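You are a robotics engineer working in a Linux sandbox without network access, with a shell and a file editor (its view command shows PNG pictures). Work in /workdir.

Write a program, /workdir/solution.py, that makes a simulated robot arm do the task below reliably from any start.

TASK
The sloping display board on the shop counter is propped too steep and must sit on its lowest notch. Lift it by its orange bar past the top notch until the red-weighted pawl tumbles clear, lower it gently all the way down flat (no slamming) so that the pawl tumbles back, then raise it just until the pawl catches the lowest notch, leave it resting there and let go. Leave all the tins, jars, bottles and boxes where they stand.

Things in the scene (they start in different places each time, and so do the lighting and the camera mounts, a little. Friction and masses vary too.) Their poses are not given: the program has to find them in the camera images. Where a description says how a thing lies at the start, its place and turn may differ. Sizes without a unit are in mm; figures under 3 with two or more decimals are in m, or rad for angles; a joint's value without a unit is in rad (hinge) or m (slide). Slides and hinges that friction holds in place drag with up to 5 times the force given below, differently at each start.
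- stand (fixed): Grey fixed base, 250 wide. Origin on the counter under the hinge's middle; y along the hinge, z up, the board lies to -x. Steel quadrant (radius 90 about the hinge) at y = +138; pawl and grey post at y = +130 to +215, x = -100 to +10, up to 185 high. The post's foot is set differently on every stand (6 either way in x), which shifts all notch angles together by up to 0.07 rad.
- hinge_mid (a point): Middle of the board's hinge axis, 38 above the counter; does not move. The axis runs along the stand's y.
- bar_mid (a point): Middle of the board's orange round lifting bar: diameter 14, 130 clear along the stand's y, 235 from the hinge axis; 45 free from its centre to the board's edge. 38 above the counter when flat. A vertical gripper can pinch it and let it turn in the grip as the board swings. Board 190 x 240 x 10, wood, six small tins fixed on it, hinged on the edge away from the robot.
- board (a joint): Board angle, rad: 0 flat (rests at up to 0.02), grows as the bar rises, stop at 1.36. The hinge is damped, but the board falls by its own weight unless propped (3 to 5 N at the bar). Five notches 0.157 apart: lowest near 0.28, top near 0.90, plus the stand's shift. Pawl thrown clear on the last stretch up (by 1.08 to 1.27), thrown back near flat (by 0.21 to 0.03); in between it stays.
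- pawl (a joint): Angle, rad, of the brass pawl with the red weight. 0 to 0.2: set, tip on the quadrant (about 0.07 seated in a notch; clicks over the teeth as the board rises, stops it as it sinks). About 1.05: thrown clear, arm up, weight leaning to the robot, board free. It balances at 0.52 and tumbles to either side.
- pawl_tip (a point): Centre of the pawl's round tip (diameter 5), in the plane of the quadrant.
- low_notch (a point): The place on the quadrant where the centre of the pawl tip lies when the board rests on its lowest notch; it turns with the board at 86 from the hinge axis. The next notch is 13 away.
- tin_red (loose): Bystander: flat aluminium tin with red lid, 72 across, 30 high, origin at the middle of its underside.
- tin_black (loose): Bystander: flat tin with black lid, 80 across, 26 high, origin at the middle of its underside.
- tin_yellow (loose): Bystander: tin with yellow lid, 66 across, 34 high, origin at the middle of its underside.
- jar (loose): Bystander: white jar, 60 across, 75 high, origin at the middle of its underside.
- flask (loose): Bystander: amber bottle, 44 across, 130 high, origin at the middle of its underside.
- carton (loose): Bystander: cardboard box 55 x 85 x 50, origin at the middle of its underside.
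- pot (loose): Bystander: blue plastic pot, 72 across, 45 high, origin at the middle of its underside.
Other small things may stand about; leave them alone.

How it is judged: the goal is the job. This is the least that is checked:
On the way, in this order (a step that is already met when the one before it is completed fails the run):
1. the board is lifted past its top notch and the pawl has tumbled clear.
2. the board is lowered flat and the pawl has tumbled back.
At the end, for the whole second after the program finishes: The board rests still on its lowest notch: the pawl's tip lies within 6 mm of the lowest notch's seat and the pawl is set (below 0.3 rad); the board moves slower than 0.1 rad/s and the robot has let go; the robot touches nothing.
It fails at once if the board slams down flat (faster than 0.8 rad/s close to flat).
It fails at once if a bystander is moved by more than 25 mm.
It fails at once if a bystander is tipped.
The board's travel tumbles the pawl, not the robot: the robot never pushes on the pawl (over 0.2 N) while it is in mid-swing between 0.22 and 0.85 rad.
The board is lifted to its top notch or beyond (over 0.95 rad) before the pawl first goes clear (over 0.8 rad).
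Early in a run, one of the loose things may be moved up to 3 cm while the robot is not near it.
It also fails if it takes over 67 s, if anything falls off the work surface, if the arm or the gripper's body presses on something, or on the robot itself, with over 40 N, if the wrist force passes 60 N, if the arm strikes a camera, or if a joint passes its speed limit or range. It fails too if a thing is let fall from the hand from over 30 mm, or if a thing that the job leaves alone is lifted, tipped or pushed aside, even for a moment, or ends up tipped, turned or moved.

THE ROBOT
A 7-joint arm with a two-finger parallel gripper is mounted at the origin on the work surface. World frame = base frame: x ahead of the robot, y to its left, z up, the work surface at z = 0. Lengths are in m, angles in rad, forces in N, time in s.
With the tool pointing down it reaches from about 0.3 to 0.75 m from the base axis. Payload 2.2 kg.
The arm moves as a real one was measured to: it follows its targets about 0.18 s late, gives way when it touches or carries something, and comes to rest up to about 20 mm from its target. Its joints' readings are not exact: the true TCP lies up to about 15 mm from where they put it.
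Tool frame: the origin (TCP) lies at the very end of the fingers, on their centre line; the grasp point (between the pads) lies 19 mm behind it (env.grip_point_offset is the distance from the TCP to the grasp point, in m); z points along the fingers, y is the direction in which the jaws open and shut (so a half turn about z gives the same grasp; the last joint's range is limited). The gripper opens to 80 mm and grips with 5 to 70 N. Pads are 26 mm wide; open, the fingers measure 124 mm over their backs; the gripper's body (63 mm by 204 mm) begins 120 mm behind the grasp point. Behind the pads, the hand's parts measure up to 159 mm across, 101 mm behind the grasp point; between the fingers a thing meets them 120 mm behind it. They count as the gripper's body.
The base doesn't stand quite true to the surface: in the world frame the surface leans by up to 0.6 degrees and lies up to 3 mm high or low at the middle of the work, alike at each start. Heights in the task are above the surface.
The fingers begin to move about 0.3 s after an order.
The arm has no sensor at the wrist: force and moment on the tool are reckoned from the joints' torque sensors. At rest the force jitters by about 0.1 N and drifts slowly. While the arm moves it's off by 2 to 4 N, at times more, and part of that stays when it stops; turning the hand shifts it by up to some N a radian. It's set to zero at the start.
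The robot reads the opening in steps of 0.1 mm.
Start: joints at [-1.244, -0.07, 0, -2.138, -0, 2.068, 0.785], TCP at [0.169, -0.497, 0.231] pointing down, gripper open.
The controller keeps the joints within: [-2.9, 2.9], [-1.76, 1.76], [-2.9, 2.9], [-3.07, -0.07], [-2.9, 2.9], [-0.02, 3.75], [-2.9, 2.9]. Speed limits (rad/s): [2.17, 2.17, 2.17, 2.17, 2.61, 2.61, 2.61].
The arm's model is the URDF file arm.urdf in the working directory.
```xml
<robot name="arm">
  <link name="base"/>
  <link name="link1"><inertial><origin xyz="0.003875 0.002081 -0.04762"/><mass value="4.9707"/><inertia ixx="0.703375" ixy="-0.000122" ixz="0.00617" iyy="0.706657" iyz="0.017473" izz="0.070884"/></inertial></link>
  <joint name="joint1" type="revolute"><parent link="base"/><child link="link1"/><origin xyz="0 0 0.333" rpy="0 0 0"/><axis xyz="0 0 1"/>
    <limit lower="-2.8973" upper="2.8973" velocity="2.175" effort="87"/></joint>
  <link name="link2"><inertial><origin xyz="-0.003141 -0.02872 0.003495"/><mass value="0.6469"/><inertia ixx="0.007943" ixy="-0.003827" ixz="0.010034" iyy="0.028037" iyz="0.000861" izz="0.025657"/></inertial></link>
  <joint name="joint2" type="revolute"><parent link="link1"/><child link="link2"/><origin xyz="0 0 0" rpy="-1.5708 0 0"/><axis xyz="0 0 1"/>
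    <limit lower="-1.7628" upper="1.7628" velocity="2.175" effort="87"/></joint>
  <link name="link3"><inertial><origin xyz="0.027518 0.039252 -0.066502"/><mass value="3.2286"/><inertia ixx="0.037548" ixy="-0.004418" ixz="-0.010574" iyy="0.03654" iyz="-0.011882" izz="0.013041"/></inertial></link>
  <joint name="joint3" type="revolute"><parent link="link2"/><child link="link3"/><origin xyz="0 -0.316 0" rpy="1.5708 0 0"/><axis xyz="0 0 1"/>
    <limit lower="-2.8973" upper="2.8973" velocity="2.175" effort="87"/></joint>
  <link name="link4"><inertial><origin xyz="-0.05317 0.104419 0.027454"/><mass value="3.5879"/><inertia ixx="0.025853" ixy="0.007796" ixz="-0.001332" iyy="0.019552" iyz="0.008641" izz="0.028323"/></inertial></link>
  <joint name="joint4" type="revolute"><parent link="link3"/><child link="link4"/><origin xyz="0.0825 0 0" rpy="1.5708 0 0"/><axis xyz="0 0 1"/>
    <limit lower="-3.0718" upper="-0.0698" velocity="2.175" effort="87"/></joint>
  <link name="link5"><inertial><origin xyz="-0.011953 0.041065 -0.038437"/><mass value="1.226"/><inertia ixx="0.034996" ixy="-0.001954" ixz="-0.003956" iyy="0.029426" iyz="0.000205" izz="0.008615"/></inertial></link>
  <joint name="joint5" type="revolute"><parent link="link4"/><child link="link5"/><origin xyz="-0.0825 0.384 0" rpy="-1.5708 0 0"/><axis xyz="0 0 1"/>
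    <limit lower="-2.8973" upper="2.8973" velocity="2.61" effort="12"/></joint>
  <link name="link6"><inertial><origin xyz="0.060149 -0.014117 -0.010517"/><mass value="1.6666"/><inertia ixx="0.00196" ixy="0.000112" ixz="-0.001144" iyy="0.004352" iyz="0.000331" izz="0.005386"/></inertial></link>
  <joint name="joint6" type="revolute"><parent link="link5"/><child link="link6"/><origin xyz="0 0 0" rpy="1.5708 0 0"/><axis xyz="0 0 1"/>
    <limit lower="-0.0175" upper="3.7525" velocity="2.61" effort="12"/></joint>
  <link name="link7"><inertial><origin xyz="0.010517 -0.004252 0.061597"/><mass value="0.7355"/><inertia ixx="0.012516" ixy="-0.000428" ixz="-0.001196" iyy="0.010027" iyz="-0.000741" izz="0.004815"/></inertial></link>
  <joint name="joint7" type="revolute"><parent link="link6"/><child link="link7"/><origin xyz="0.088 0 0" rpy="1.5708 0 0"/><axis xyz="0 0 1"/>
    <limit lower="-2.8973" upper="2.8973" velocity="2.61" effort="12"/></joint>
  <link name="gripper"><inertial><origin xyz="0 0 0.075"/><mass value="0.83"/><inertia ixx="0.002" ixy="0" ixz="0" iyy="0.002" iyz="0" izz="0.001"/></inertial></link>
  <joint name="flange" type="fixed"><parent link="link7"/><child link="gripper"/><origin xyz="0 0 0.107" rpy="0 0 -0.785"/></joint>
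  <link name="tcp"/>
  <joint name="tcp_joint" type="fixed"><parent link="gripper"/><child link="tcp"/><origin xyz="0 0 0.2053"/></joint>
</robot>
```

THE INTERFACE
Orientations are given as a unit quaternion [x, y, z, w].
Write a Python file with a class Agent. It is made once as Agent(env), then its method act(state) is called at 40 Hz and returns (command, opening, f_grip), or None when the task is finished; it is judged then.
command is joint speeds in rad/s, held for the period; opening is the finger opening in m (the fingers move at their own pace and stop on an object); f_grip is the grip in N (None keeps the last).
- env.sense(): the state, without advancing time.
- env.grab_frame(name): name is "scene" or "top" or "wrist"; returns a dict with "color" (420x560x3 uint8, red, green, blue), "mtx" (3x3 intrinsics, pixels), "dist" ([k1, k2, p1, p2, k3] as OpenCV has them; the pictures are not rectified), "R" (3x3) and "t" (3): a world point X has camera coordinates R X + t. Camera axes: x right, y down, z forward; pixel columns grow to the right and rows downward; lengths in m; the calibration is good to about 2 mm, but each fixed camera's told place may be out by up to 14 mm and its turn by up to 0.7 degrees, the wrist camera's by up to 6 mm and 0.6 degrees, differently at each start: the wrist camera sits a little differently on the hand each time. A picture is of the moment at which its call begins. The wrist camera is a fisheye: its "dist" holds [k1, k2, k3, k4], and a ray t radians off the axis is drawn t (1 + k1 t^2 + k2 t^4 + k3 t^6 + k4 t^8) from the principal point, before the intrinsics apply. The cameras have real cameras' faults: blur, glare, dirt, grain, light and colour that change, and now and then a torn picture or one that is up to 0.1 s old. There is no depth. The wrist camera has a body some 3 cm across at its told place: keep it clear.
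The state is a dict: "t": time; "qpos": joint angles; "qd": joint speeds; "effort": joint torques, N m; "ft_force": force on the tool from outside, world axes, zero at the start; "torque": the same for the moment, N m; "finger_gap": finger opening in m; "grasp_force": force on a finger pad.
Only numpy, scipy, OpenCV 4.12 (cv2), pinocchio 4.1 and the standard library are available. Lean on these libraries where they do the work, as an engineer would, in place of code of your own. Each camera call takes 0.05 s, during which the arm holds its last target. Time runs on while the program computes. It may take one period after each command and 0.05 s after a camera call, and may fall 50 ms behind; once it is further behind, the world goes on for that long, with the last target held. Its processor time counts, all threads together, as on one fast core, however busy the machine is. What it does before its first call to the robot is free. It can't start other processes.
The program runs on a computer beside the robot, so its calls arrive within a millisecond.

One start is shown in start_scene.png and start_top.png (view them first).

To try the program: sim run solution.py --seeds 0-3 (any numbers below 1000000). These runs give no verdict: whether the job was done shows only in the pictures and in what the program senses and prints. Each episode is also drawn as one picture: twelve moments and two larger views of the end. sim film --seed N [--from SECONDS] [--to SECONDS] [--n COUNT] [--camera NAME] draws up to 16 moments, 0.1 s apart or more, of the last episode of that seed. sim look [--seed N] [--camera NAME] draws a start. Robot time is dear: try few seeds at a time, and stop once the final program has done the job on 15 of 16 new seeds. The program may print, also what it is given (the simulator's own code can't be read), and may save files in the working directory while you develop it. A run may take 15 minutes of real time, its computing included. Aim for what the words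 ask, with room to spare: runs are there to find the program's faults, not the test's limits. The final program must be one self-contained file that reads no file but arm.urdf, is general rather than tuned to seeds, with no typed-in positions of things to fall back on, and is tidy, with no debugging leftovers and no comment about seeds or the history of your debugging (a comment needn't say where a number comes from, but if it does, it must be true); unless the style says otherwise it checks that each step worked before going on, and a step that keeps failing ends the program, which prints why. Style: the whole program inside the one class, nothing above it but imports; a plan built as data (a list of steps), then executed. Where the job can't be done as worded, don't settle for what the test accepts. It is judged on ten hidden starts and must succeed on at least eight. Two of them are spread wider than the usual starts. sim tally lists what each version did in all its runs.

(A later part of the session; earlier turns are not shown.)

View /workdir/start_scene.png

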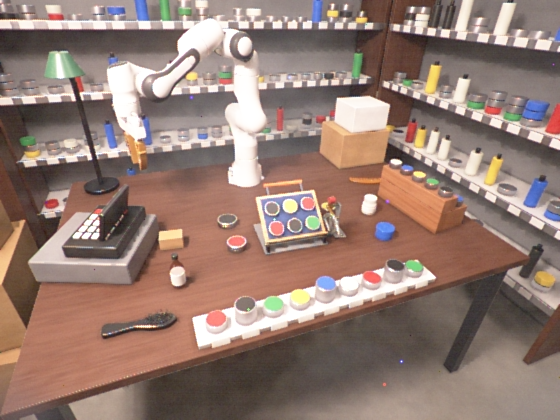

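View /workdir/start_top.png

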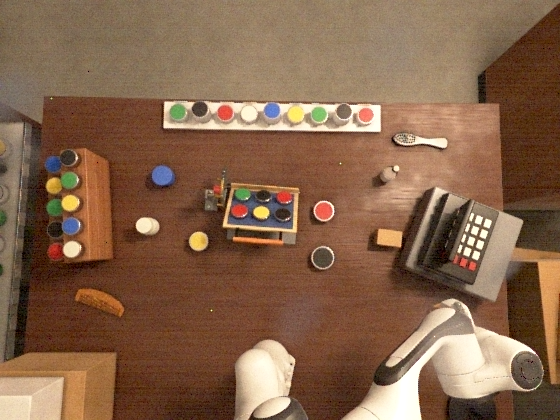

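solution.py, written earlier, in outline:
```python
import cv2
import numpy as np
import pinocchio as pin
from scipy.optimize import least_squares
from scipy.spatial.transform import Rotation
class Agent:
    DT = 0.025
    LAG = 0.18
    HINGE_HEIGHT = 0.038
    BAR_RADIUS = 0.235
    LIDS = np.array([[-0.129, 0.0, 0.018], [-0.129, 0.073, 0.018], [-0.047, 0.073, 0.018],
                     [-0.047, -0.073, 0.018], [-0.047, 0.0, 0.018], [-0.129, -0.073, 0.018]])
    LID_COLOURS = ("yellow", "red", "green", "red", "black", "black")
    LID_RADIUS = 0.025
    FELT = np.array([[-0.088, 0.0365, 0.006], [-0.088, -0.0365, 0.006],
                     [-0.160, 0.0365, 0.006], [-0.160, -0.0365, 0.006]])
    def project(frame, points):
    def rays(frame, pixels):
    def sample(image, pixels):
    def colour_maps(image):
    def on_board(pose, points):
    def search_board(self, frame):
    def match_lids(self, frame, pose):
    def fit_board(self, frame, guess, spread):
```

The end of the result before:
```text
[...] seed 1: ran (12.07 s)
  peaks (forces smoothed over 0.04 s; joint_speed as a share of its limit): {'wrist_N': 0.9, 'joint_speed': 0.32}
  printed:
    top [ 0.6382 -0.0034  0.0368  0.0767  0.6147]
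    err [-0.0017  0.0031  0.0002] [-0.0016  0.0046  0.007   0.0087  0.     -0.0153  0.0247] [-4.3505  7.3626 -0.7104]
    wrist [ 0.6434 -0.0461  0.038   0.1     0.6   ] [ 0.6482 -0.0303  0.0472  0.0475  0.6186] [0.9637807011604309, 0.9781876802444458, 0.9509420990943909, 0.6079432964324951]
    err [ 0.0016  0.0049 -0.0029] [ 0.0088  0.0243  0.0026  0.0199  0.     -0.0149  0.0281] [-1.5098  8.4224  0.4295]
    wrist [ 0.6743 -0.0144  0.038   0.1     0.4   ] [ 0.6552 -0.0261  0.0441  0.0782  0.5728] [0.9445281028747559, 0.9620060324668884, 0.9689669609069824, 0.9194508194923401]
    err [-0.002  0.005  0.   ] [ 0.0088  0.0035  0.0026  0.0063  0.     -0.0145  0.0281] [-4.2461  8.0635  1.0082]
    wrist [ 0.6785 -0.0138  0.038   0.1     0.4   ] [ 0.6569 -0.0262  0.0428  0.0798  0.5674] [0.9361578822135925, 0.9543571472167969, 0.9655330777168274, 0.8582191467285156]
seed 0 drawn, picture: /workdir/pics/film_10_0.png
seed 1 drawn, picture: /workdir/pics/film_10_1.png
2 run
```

```bash
cd /workdir; cat > dev/v2.py <<'E'
import sys;sys.path.insert(0,'.')
import pickle,glob,cv2,numpy as np
rows=[]
for p in sorted(glob.glob('data/t1_*')):
    log,fr=pickle.load(open(p,'rb'))
    W=[f['color'][...,::-1] for n,s,f in fr if n=='wrist']
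    rows.append(cv2.hconcat([W[0],W[2],W[6]]))
cv2.imwrite('/tmp/z.png',cv2.vconcat(rows))
E
python3 dev/v2.py; python3 -c "import matplotlib; print(matplotlib.__version__)"
```

View /tmp/z.png

View /workdir/pics/film_10_0.png

```text
Traceback (most recent call last):
  File "<string>", line 1, in <module>
    import matplotlib; print(matplotlib.__version__)
    ^^^^^^^^^^^^^^^^^
ModuleNotFoundError: No module named 'matplotlib'
```

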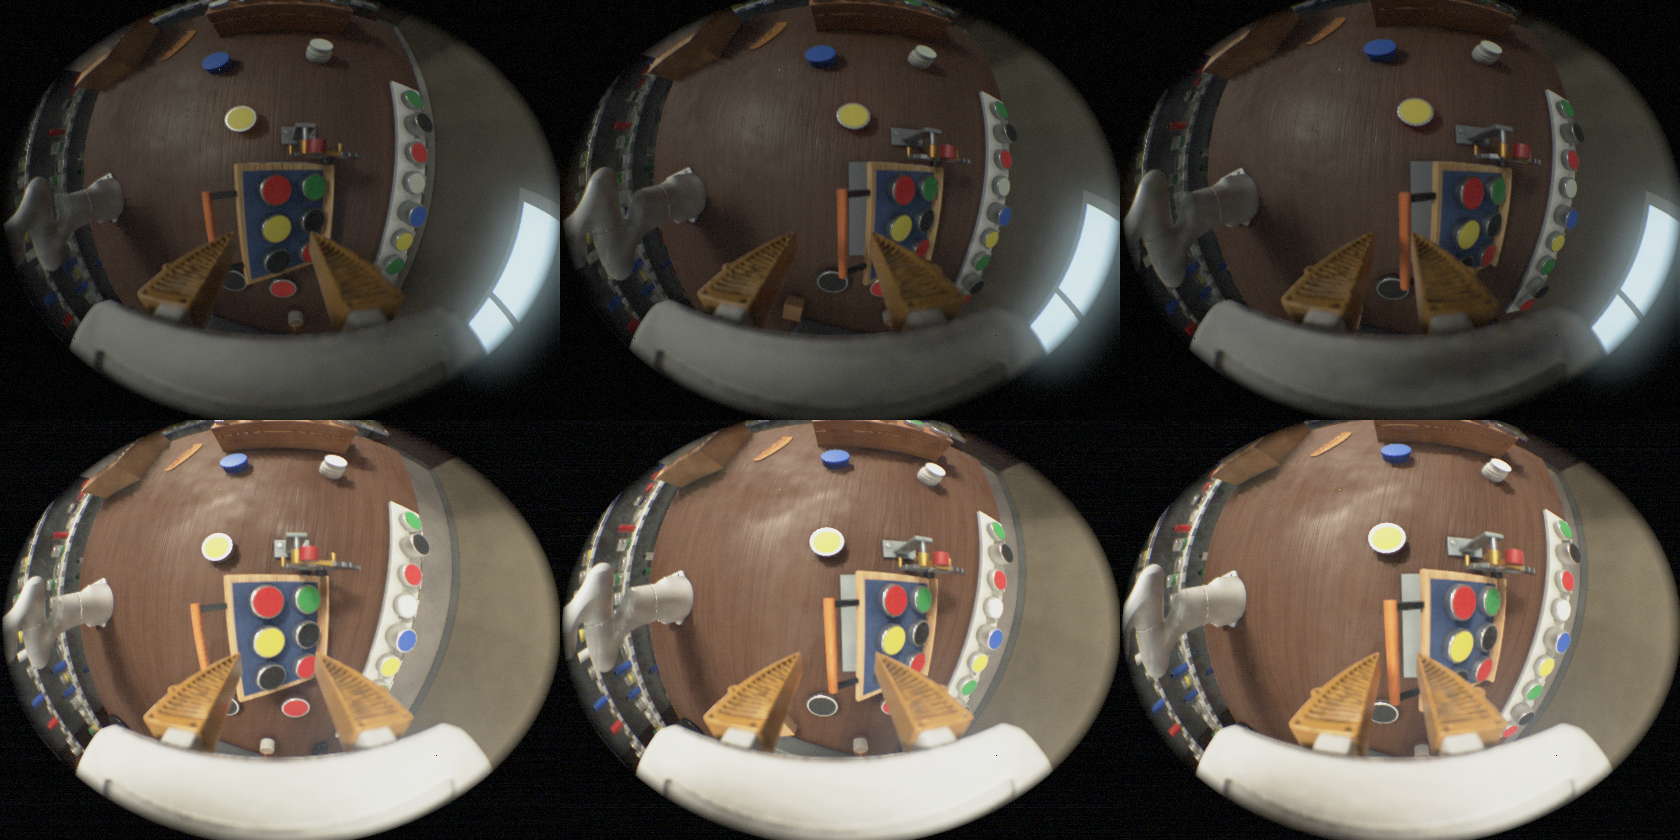

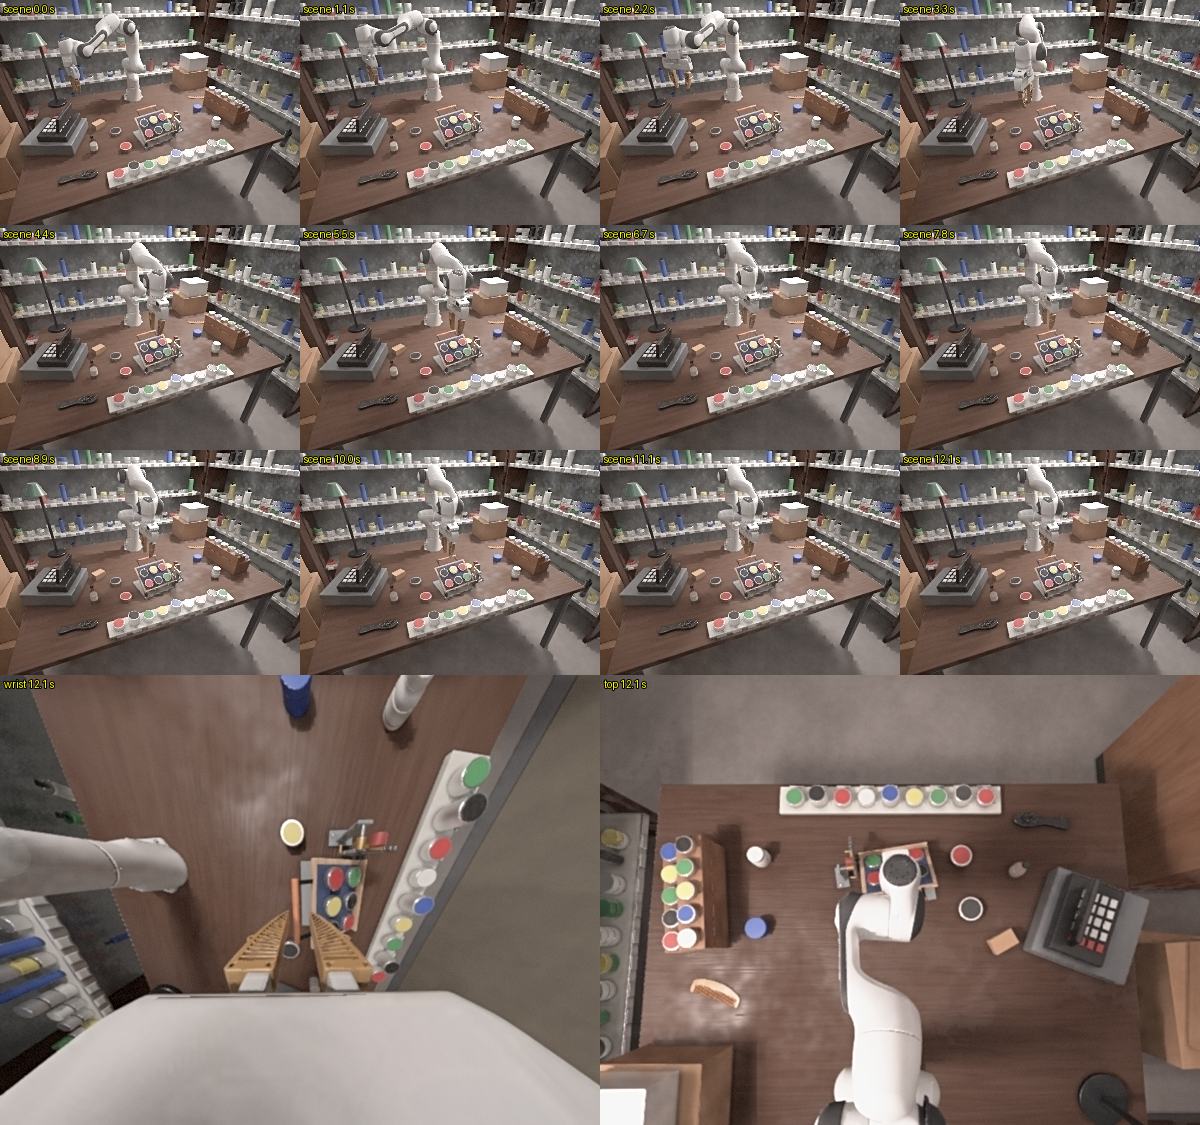

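```bash
cd /workdir; python3 - <<'E'
s=open('dev/t1.py').read()
s=s[:s.index('    def line(')].replace('t1_','t2_')
s+='''
    def drive(self,p,mask=np.eye(3),gain=2.5):
        self.trail.append(p); ref=self.trail[-8] if len(self.trail)>8 else self.trail[0]
        now=self.fk(self.state['qpos'])
        rot=Rotation.from_euler("ZX", [self.yaw + np.pi / 2, np.pi]).as_matrix()
        self.trim[:3]+=gain*self.DT*mask@(ref-now.translation)
        self.trim[3:]+=1.5*self.DT*pin.log3(rot@now.rotation.T)
        self.trim=np.clip(self.trim,-np.array([.03]*3+[.06]*3),[.03]*3+[.06]*3)
        self.qi=self.ik(p,self.yaw,self.qi,2)
        J = pin.computeFrameJacobian(self.model, self.data, self.qi, self.tcp, pin.LOCAL_WORLD_ALIGNED);J[:,2]=0
        return self.send(self.qi+np.linalg.lstsq(J,self.trim,rcond=1e-4)[0])
    def line(self,p,T,W=1):
        p0=self.trail[-1]
        for s in self.ramp(T): yield self.drive(p0+s*(p-p0))
        for s in self.ramp(W): yield self.drive(p)
    def wait(self,T):
        for s in self.ramp(T): yield self.send(self.q_goal)
    def arc(self,a): return self.hinge+Rotation.from_euler('ZY',[self.yaw,a]).apply([-.235,0,0])
    def ang(self):
        d=Rotation.from_euler('Z',-self.yaw).apply(self.fk(self.state['qpos']).translation-self.hinge)
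        return np.arctan2(d[2],-d[0]),np.hypot(d[0],d[2])-.235
    def swing(self,a,w,gain=1.5):
        a0=self.a
        for s in np.r_[self.ramp(max(1,abs(a-a0)/w)),np.ones(20)]:
            self.a=a0+s*(a-a0)
            t=Rotation.from_euler('ZY',[self.yaw,self.a]).apply([0,0,1])
            yield self.drive(self.arc(self.a),np.outer(t,t),gain)
        self.snap('a=%.2f'%a)
    def snap(self,l):
        print(l,'t %.1f'%self.state['t'],np.array(self.ang()),Rotation.from_euler('Z',-self.yaw).apply(self.state['ft_force']-self.f0),self.trim[:3],self.state['finger_gap'],self.state['grasp_force'])
        self.grab('wrist');self.grab('scene')
    def run(self):
        self.q_sent=self.state['qpos'].copy();self.q_goal=self.q_sent.copy()
        f=self.grab('top');pose=self.fit_board(f,self.search_board(f),np.array([.1,.1,.003,1,1]));print('top',pose)
        self.grab('scene')
        bar=self.on_board(pose,np.array([-.235,0,0]))
        p0=self.fk(self.q_goal).translation
        q0=self.q_goal;q1=self.ik(p0+[0,0,.1],-1.244-np.pi/2,q0,10)
        for s in self.ramp(.8): yield self.send(q0+s*(q1-q0))
        q0=q1
        g=self.on_board(pose,np.array([-.16,-.06,0]));g[2]=bar[2]+.06
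        s0=q0.copy();s0[0]=0;s0[6]=-.785
        q1=self.ik(g,pose[3],s0,30)
        for s in self.ramp(2.5): yield self.send(q0+s*(q1-q0))
        yield from self.wait(.7)
        f=self.grab('wrist');pose=self.fit_board(f,self.search_board(f),np.array([.1,.1,.1,1,1]));print('wrist',pose,self.scores)
        self.grab('scene')
        self.qi=q1;self.trail=[g];self.trim=np.zeros(6);self.yaw=pose[3]
        bar=self.on_board(pose,np.array([-.235,0,0]))
        self.hinge=pose[:3]-[0,0,.025];self.a=pose[4];self.f0=0
        self.opening=.05
        yield from self.line(bar+[0,0,.03],1.2,.6); self.snap('above')
        yield from self.line(bar-[0,0,.025],1.2,1); self.snap('at')
        self.f0=self.state['ft_force']
        self.opening=0
        yield from self.wait(1.2); self.snap('grip')
        for a,w in[(1.0,.3),(1.15,.2),(1.3,.2),(.8,.3),(.3,.3),(.1,.2)]: yield from self.swing(a,w)
        yield from self.swing(-.08,.1,0)
        yield from self.swing(.15,.2)
        yield from self.swing(pose[4]-.157*round((pose[4]-.28)/.157)+.08,.1)
        yield from self.swing(self.a-.17,.1,0)
        self.opening=.04
        yield from self.wait(1); self.snap('open')
        yield from self.line(self.trail[-1]+[0,0,.1],1,.5); self.snap('end')
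'''
open('dev/t2.py','w').write(s)
E
sim run dev/t2.py --seeds 1
```

```text
seed 1: ran (33.8 s)
  peaks (forces smoothed over 0.04 s; joint_speed as a share of its limit): {'wrist_N': 20.87, 'joint_speed': 0.41}
  printed:
    top [ 0.6382 -0.0034  0.0368  0.0767  0.6147]
    wrist [ 0.6517 -0.0276  0.0464  0.0717  0.5813] [0.967297375202179, 0.9757493138313293, 0.9672858715057373, 0.9671430587768555]
    above t 5.9 [0.7415 0.0377] [-4.0598  8.0751  0.6345] [-0.0012  0.0019  0.0038] 0.050031000000000006 0.0
    at t 8.2 [ 0.5709 -0.0017] [-3.8428  7.3336  1.1968] [0.0016 0.0026 0.0048] 0.050031000000000006 0.0
    grip t 9.5 [ 0.5861 -0.005 ] [ 3.4829 -1.0157 -5.4809] [0.0016 0.0026 0.0048] 0.011336 19.99989464879036
    a=1.00 t 11.4 [ 1.0137 -0.0013] [ 0.5267 -1.9708 -5.5273] [0.0096 0.0031 0.012 ] 0.011336 19.99949276447296
    a=1.15 t 13.1 [1.1638 0.0004] [-0.7737 -0.2881 -3.1382] [0.0089 0.0031 0.0115] 0.011336 19.99868854880333
    a=1.30 t 14.7 [1.3154 0.0022] [-1.7134 -1.4168 -3.636 ] [0.0085 0.003  0.0113] 0.011336 19.99761074781418
    a=0.80 t 16.9 [ 0.7668 -0.0012] [ 1.2511 -2.577  -3.0473] [-0.0071  0.0019  0.0045] 0.011336 19.975154399871826
    a=0.30 t 19.1 [ 0.2984 -0.0036] [ 8.1608 -5.0729 -4.3225] [-0.0089  0.0018 -0.0023] 0.011336 20.006539821624756
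    a=0.10 t 20.8 [ 0.0879 -0.0049] [ 7.145  -2.5451 -4.0705] [-0.0093  0.0018 -0.0042] 0.011336 20.006567537784576
    a=-0.08 t 23.1 [ 0.0213 -0.0055] [-1.2402  0.4619 19.3512] [-0.0093  0.0018 -0.0042] 0.011336 20.00305876135826
    a=0.15 t 24.9 [ 0.0982 -0.0048] [ 4.3918 -0.878  -4.3205] [-0.0052  0.0021  0.0028] 0.011336 20.001360476017
    a=0.35 t 27.4 [ 0.3472 -0.0026] [ 4.9226  0.5066 -7.1583] [-0.0027  0.0022  0.0142] 0.011336 20.00268504023552
    a=0.18 t 29.7 [ 0.2904 -0.0032] [4.5893 0.9575 4.7022] [-0.0027  0.0022  0.0142] 0.011336 20.00202253460884
    open t 30.8 [0.2341 0.0062] [ 3.4257  2.7049 -1.0362] [-0.0027  0.0022  0.0142] 0.040003000000000004 0.0
    end t 32.4 [0.5773 0.0415] [ 0.8292  1.0467 -0.9807] [-0.0036 -0.0025  0.0048] 0.040003000000000004 0.0
seed 1 drawn, picture: /workdir/pics/film_11_1.png
1 run
```

```bash
cd /workdir; cat > dev/v2.py <<'E'
import sys;sys.path.insert(0,'.')
import pickle,glob,cv2,numpy as np
log,fr=pickle.load(open(sorted(glob.glob('data/t2_*'))[-1],'rb'))
W=[cv2.putText(cv2.resize(f['color'][70:320,220:440,::-1],None,fx=1.7,fy=1.7),'%.1f'%s['t'],(5,20),0,.6,(255,255,255)) for n,s,f in fr if n=='wrist']
print(len(W))
cv2.imwrite('/tmp/z.png',cv2.vconcat([cv2.hconcat(W[i:i+5]) for i in (0,5,10)]))
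W=[cv2.resize(f['color'][140:280,230:360,::-1],None,fx=3,fy=3,interpolation=cv2.INTER_CUBIC) for n,s,f in fr if n=='scene'][1:]
cv2.imwrite('/tmp/z2.png',cv2.vconcat([cv2.hconcat(W[i:i+5]) for i in (0,5,10)]))
E
python3 dev/v2.py
```

View /tmp/z.png

View /tmp/z2.png

```text
16
```

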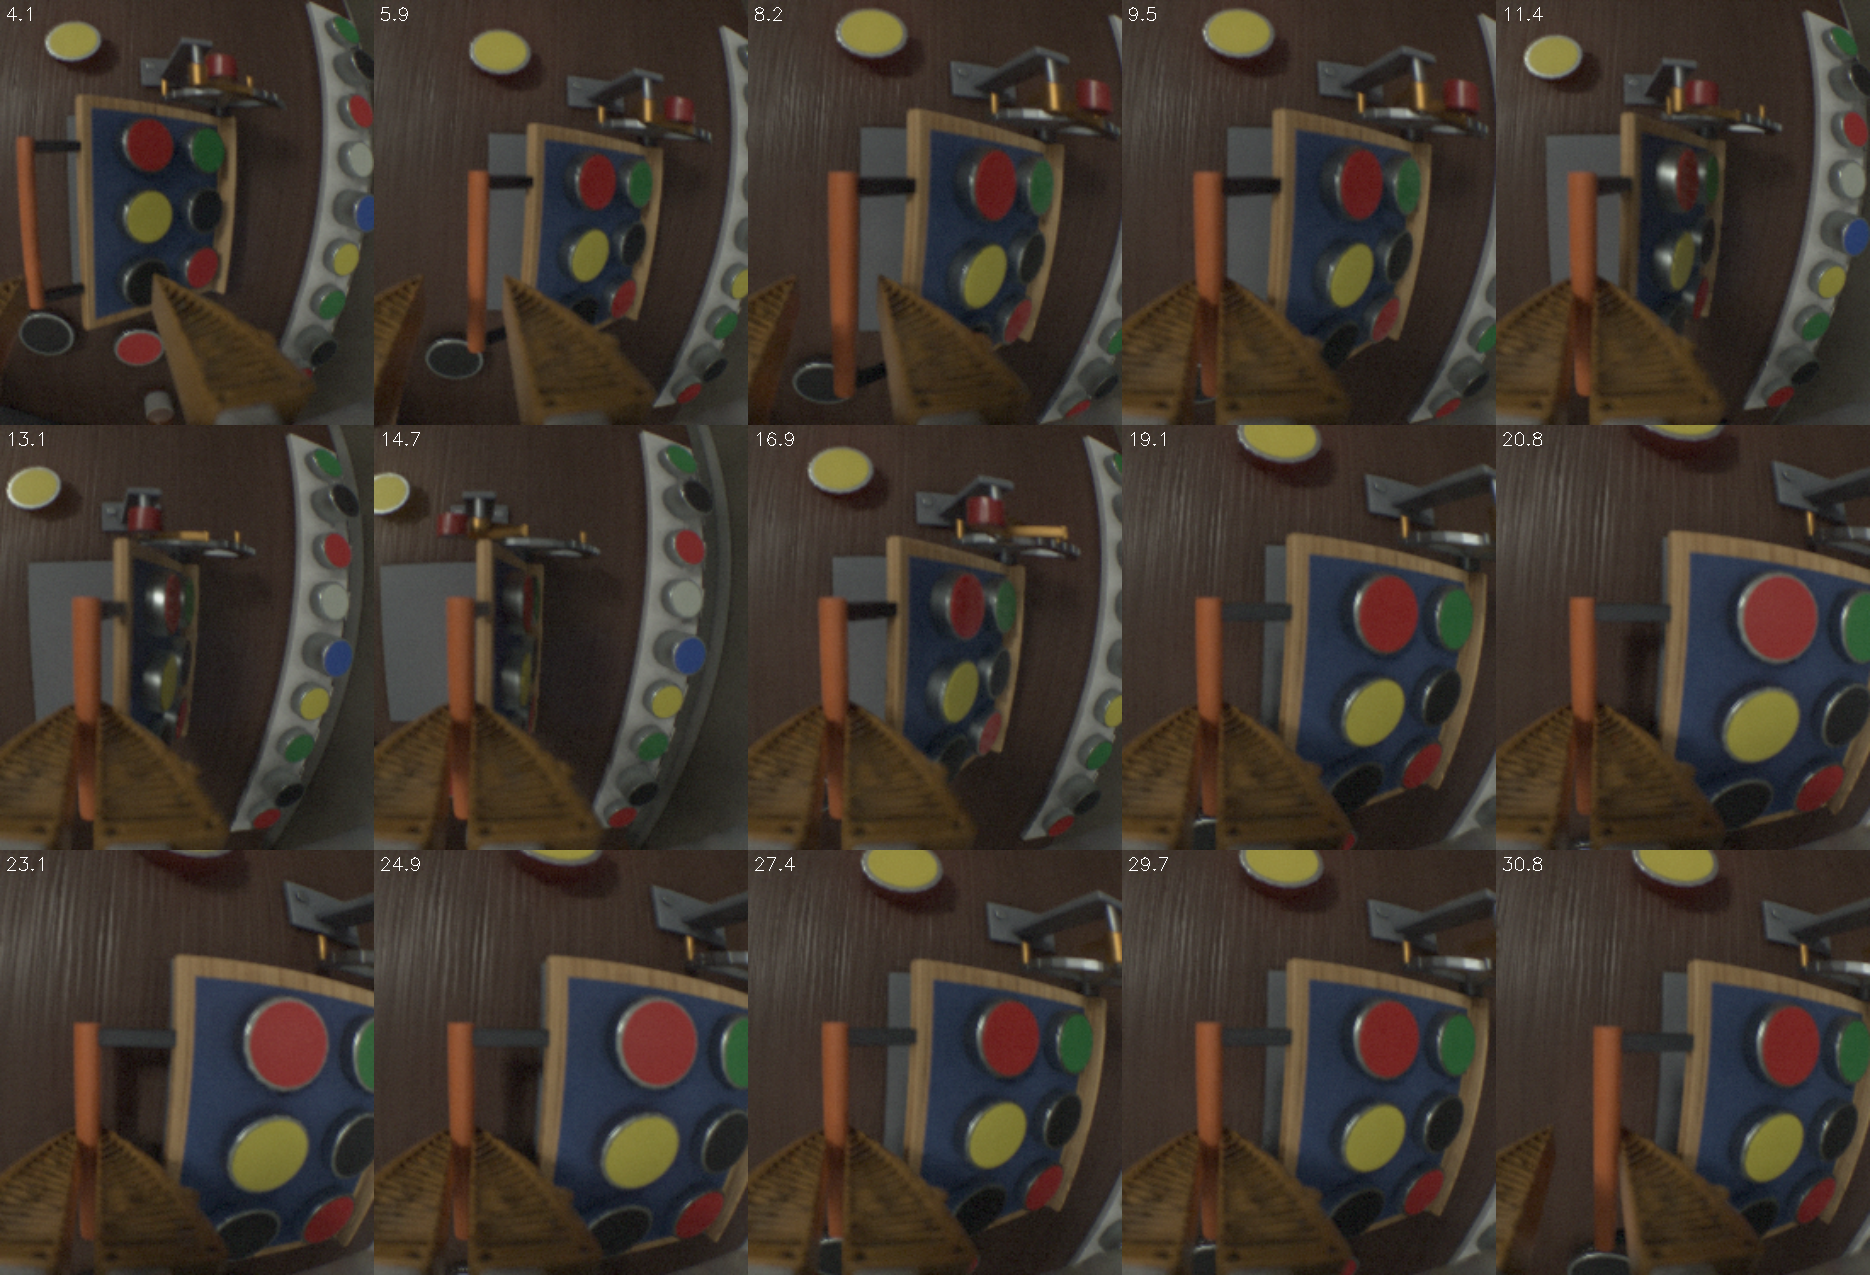

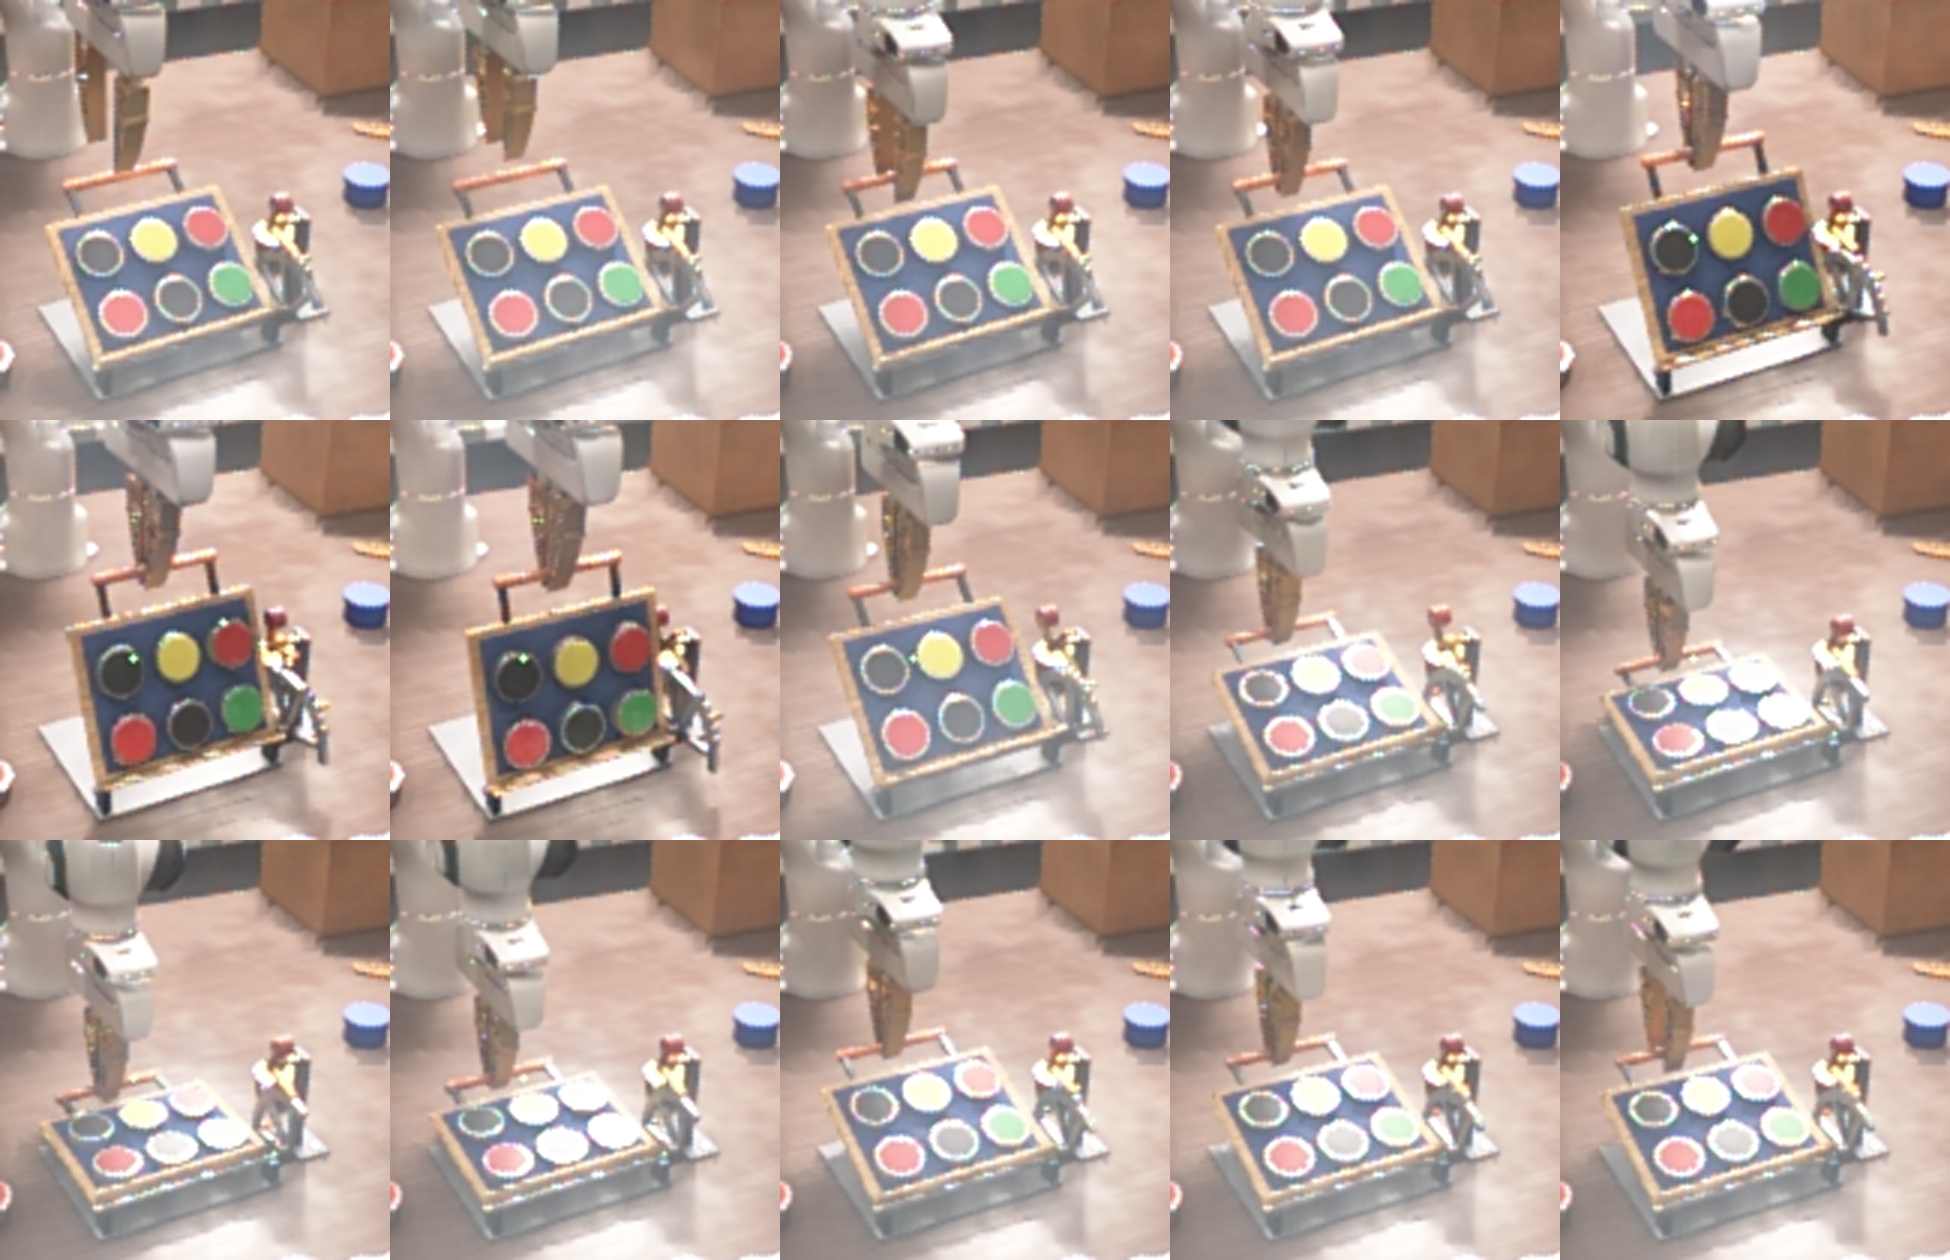

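```bash
cd /workdir; cat > dev/v3.py <<'E'
import sys;sys.path.insert(0,'.')
import pickle,glob,cv2,numpy as np
from solution import Agent
import pinocchio as pin
np.set_printoptions(precision=4,suppress=True,linewidth=200)
A=Agent.__new__(Agent)
m=pin.buildModelFromUrdf('arm.urdf');D=m.createData()
T=[]
for p in sorted(glob.glob('data/cap_*')):
    d=pickle.load(open(p,'rb'));f=d['fr'][2][1]
    pin.framesForwardKinematics(m,D,d['st']['qpos']);M=D.oMf[m.getFrameId('tcp')]
    px=A.project(f,np.array([M.act(np.array([0,y,0])) for y in(-.04,.04)]))
    im=cv2.resize(f['color'][215:275,205:350,::-1],None,fx=6,fy=6,interpolation=cv2.INTER_CUBIC)
    im=cv2.normalize(im,None,0,255,cv2.NORM_MINMAX)
    for q in px: cv2.circle(im,tuple(((q-[205,215]+.5)*6).astype(int).tolist()),3,(0,255,0),-1)
    T.append(im)
print(M.actInv(-f['R'].T@f['t']))
cv2.imwrite('/tmp/z.png',cv2.vconcat([cv2.hconcat(T[i:i+2]) for i in range(0,8,2)]))
log,fr=pickle.load(open(sorted(glob.glob('data/t2_*'))[-1],'rb'))
P=np.array([0.6517,-0.0276,0.0464,0.0717,0.5813])
an=[.58,.58,.58,.58,1.01,1.16,1.31,.77,.29,.08,0,.08,.33,.27,.27,.27]
T=[]
for (s,f),a in zip([(s,f) for n,s,f in fr if n=='wrist'],an):
    f=dict(f,color=f['color'].astype(np.float32))
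    q=A.fit_board(f,np.r_[P[:4],a],np.array([.02,.02,.02,.1,.3]))
    print('%.1f'%s['t'],q,np.array(A.scores),None if q is None else np.abs(A.info[2]).max(),None if q is None else A.on_board(q,np.array([-.235,0,0])))
    if q is None or a>.9: q=np.r_[P[:4],a]
    im=cv2.resize(f['color'][70:300,220:480,::-1]*1.7,None,fx=2.5,fy=2.5,interpolation=cv2.INTER_CUBIC).clip(0,255).astype(np.uint8)
    t=np.linspace(0,6.28,24);c=np.c_[np.cos(t),np.sin(t),0*t]*.025
    pts=np.r_[np.concatenate([l+c for l in A.LIDS]),[[-.235,y,0] for y in np.linspace(-.078,.078,13)],[[x,y,.005] for x in np.linspace(-.19,0,8) for y in(-.12,.12)]]
    for u in A.project(f,A.on_board(q,pts)): cv2.circle(im,tuple(((u-[220,70]+.5)*2.5).astype(int).tolist()),1,(255,255,0),-1)
    T.append(im)
cv2.imwrite('/tmp/z2.png',cv2.vconcat([cv2.hconcat([T[i] for i in r]) for r in([0,2,7],[8,10,15])]))
E
python3 dev/v3.py
```

View /tmp/z.png

View /tmp/z2.png

```text
[ 0.0846  0.0022 -0.1846]
4.1 [ 0.6517 -0.0276  0.0464  0.0717  0.5813] [0.9672 0.9757 0.9673 0.9674] 0.38692656517298474 [ 0.4558 -0.0417  0.1755]
5.9 [ 0.6532 -0.0265  0.0464  0.0725  0.5799] [0.9589 0.9696 0.9711 0.9566] 0.3746923276556421 [ 0.4572 -0.0407  0.1752]
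8.2 [ 0.6535 -0.0263  0.0468  0.0738  0.5775] [0.9439 0.9585 0.9595 0.933 ] 0.6524336613591686 [ 0.4572 -0.0409  0.1751]
9.5 [ 0.6535 -0.0265  0.0468  0.0731  0.5786] [0.9462 0.9584 0.9575 0.9374] 0.5938230401589333 [ 0.4573 -0.0408  0.1753]
11.4 [ 0.6539 -0.0279  0.0488  0.0713  0.9875] [0.9099 0.8932 0.9383 0.9206] 1.5996639405242756 [ 0.5248 -0.0371  0.245 ]
13.1 [ 0.6529 -0.0276  0.0521  0.0762  1.1417] [0.9046 0.8658 0.8665 0.8973] 0.9761393347430196 [ 0.5554 -0.0351  0.2658]
14.7 None [0.7258 0.755 ] None None
16.9 [ 0.6538 -0.0265  0.0476  0.0739  0.7372] [0.9416 0.9513 0.9542 0.9238] 1.1222475371288474 [ 0.4803 -0.0393  0.2056]
19.1 [ 0.6525 -0.0263  0.0466  0.0699  0.2727] [0.966  0.9742 0.9684 0.9583] 0.8780742800649932 [ 0.4267 -0.0421  0.1099]
20.8 [ 0.6526 -0.0262  0.0464  0.0709  0.0567] [0.9684 0.9772 0.9713 0.9494] 0.953969787980024 [ 0.4186 -0.0428  0.0597]
23.1 [ 0.6525 -0.0262  0.0463  0.071  -0.0081] [0.9688 0.9768 0.9729 0.9516] 1.0954220699130701 [ 0.4181 -0.0429  0.0444]
24.9 [ 0.6526 -0.0262  0.0466  0.0713  0.0615] [0.9711 0.9774 0.9701 0.9499] 0.8520010114155715 [ 0.4187 -0.0429  0.0611]
27.4 [ 0.6527 -0.0264  0.0471  0.0703  0.312 ] [0.9642 0.9753 0.9669 0.957 ] 0.741921504693058 [ 0.4296 -0.0421  0.1192]
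29.7 [ 0.6525 -0.0262  0.0465  0.0703  0.2586] [0.9653 0.9747 0.9677 0.9517] 0.7800772146195338 [ 0.4259 -0.0422  0.1066]
30.8 [ 0.6531 -0.0261  0.0472  0.0698  0.2579] [0.965  0.9732 0.9676 0.9552] 1.090297652453766 [ 0.4264 -0.0419  0.1072]
32.4 [ 0.6527 -0.0262  0.0457  0.0701  0.2638] [0.9741 0.9816 0.9718 0.9697] 0.5356544333555273 [ 0.4264 -0.0421  0.107 ]
```

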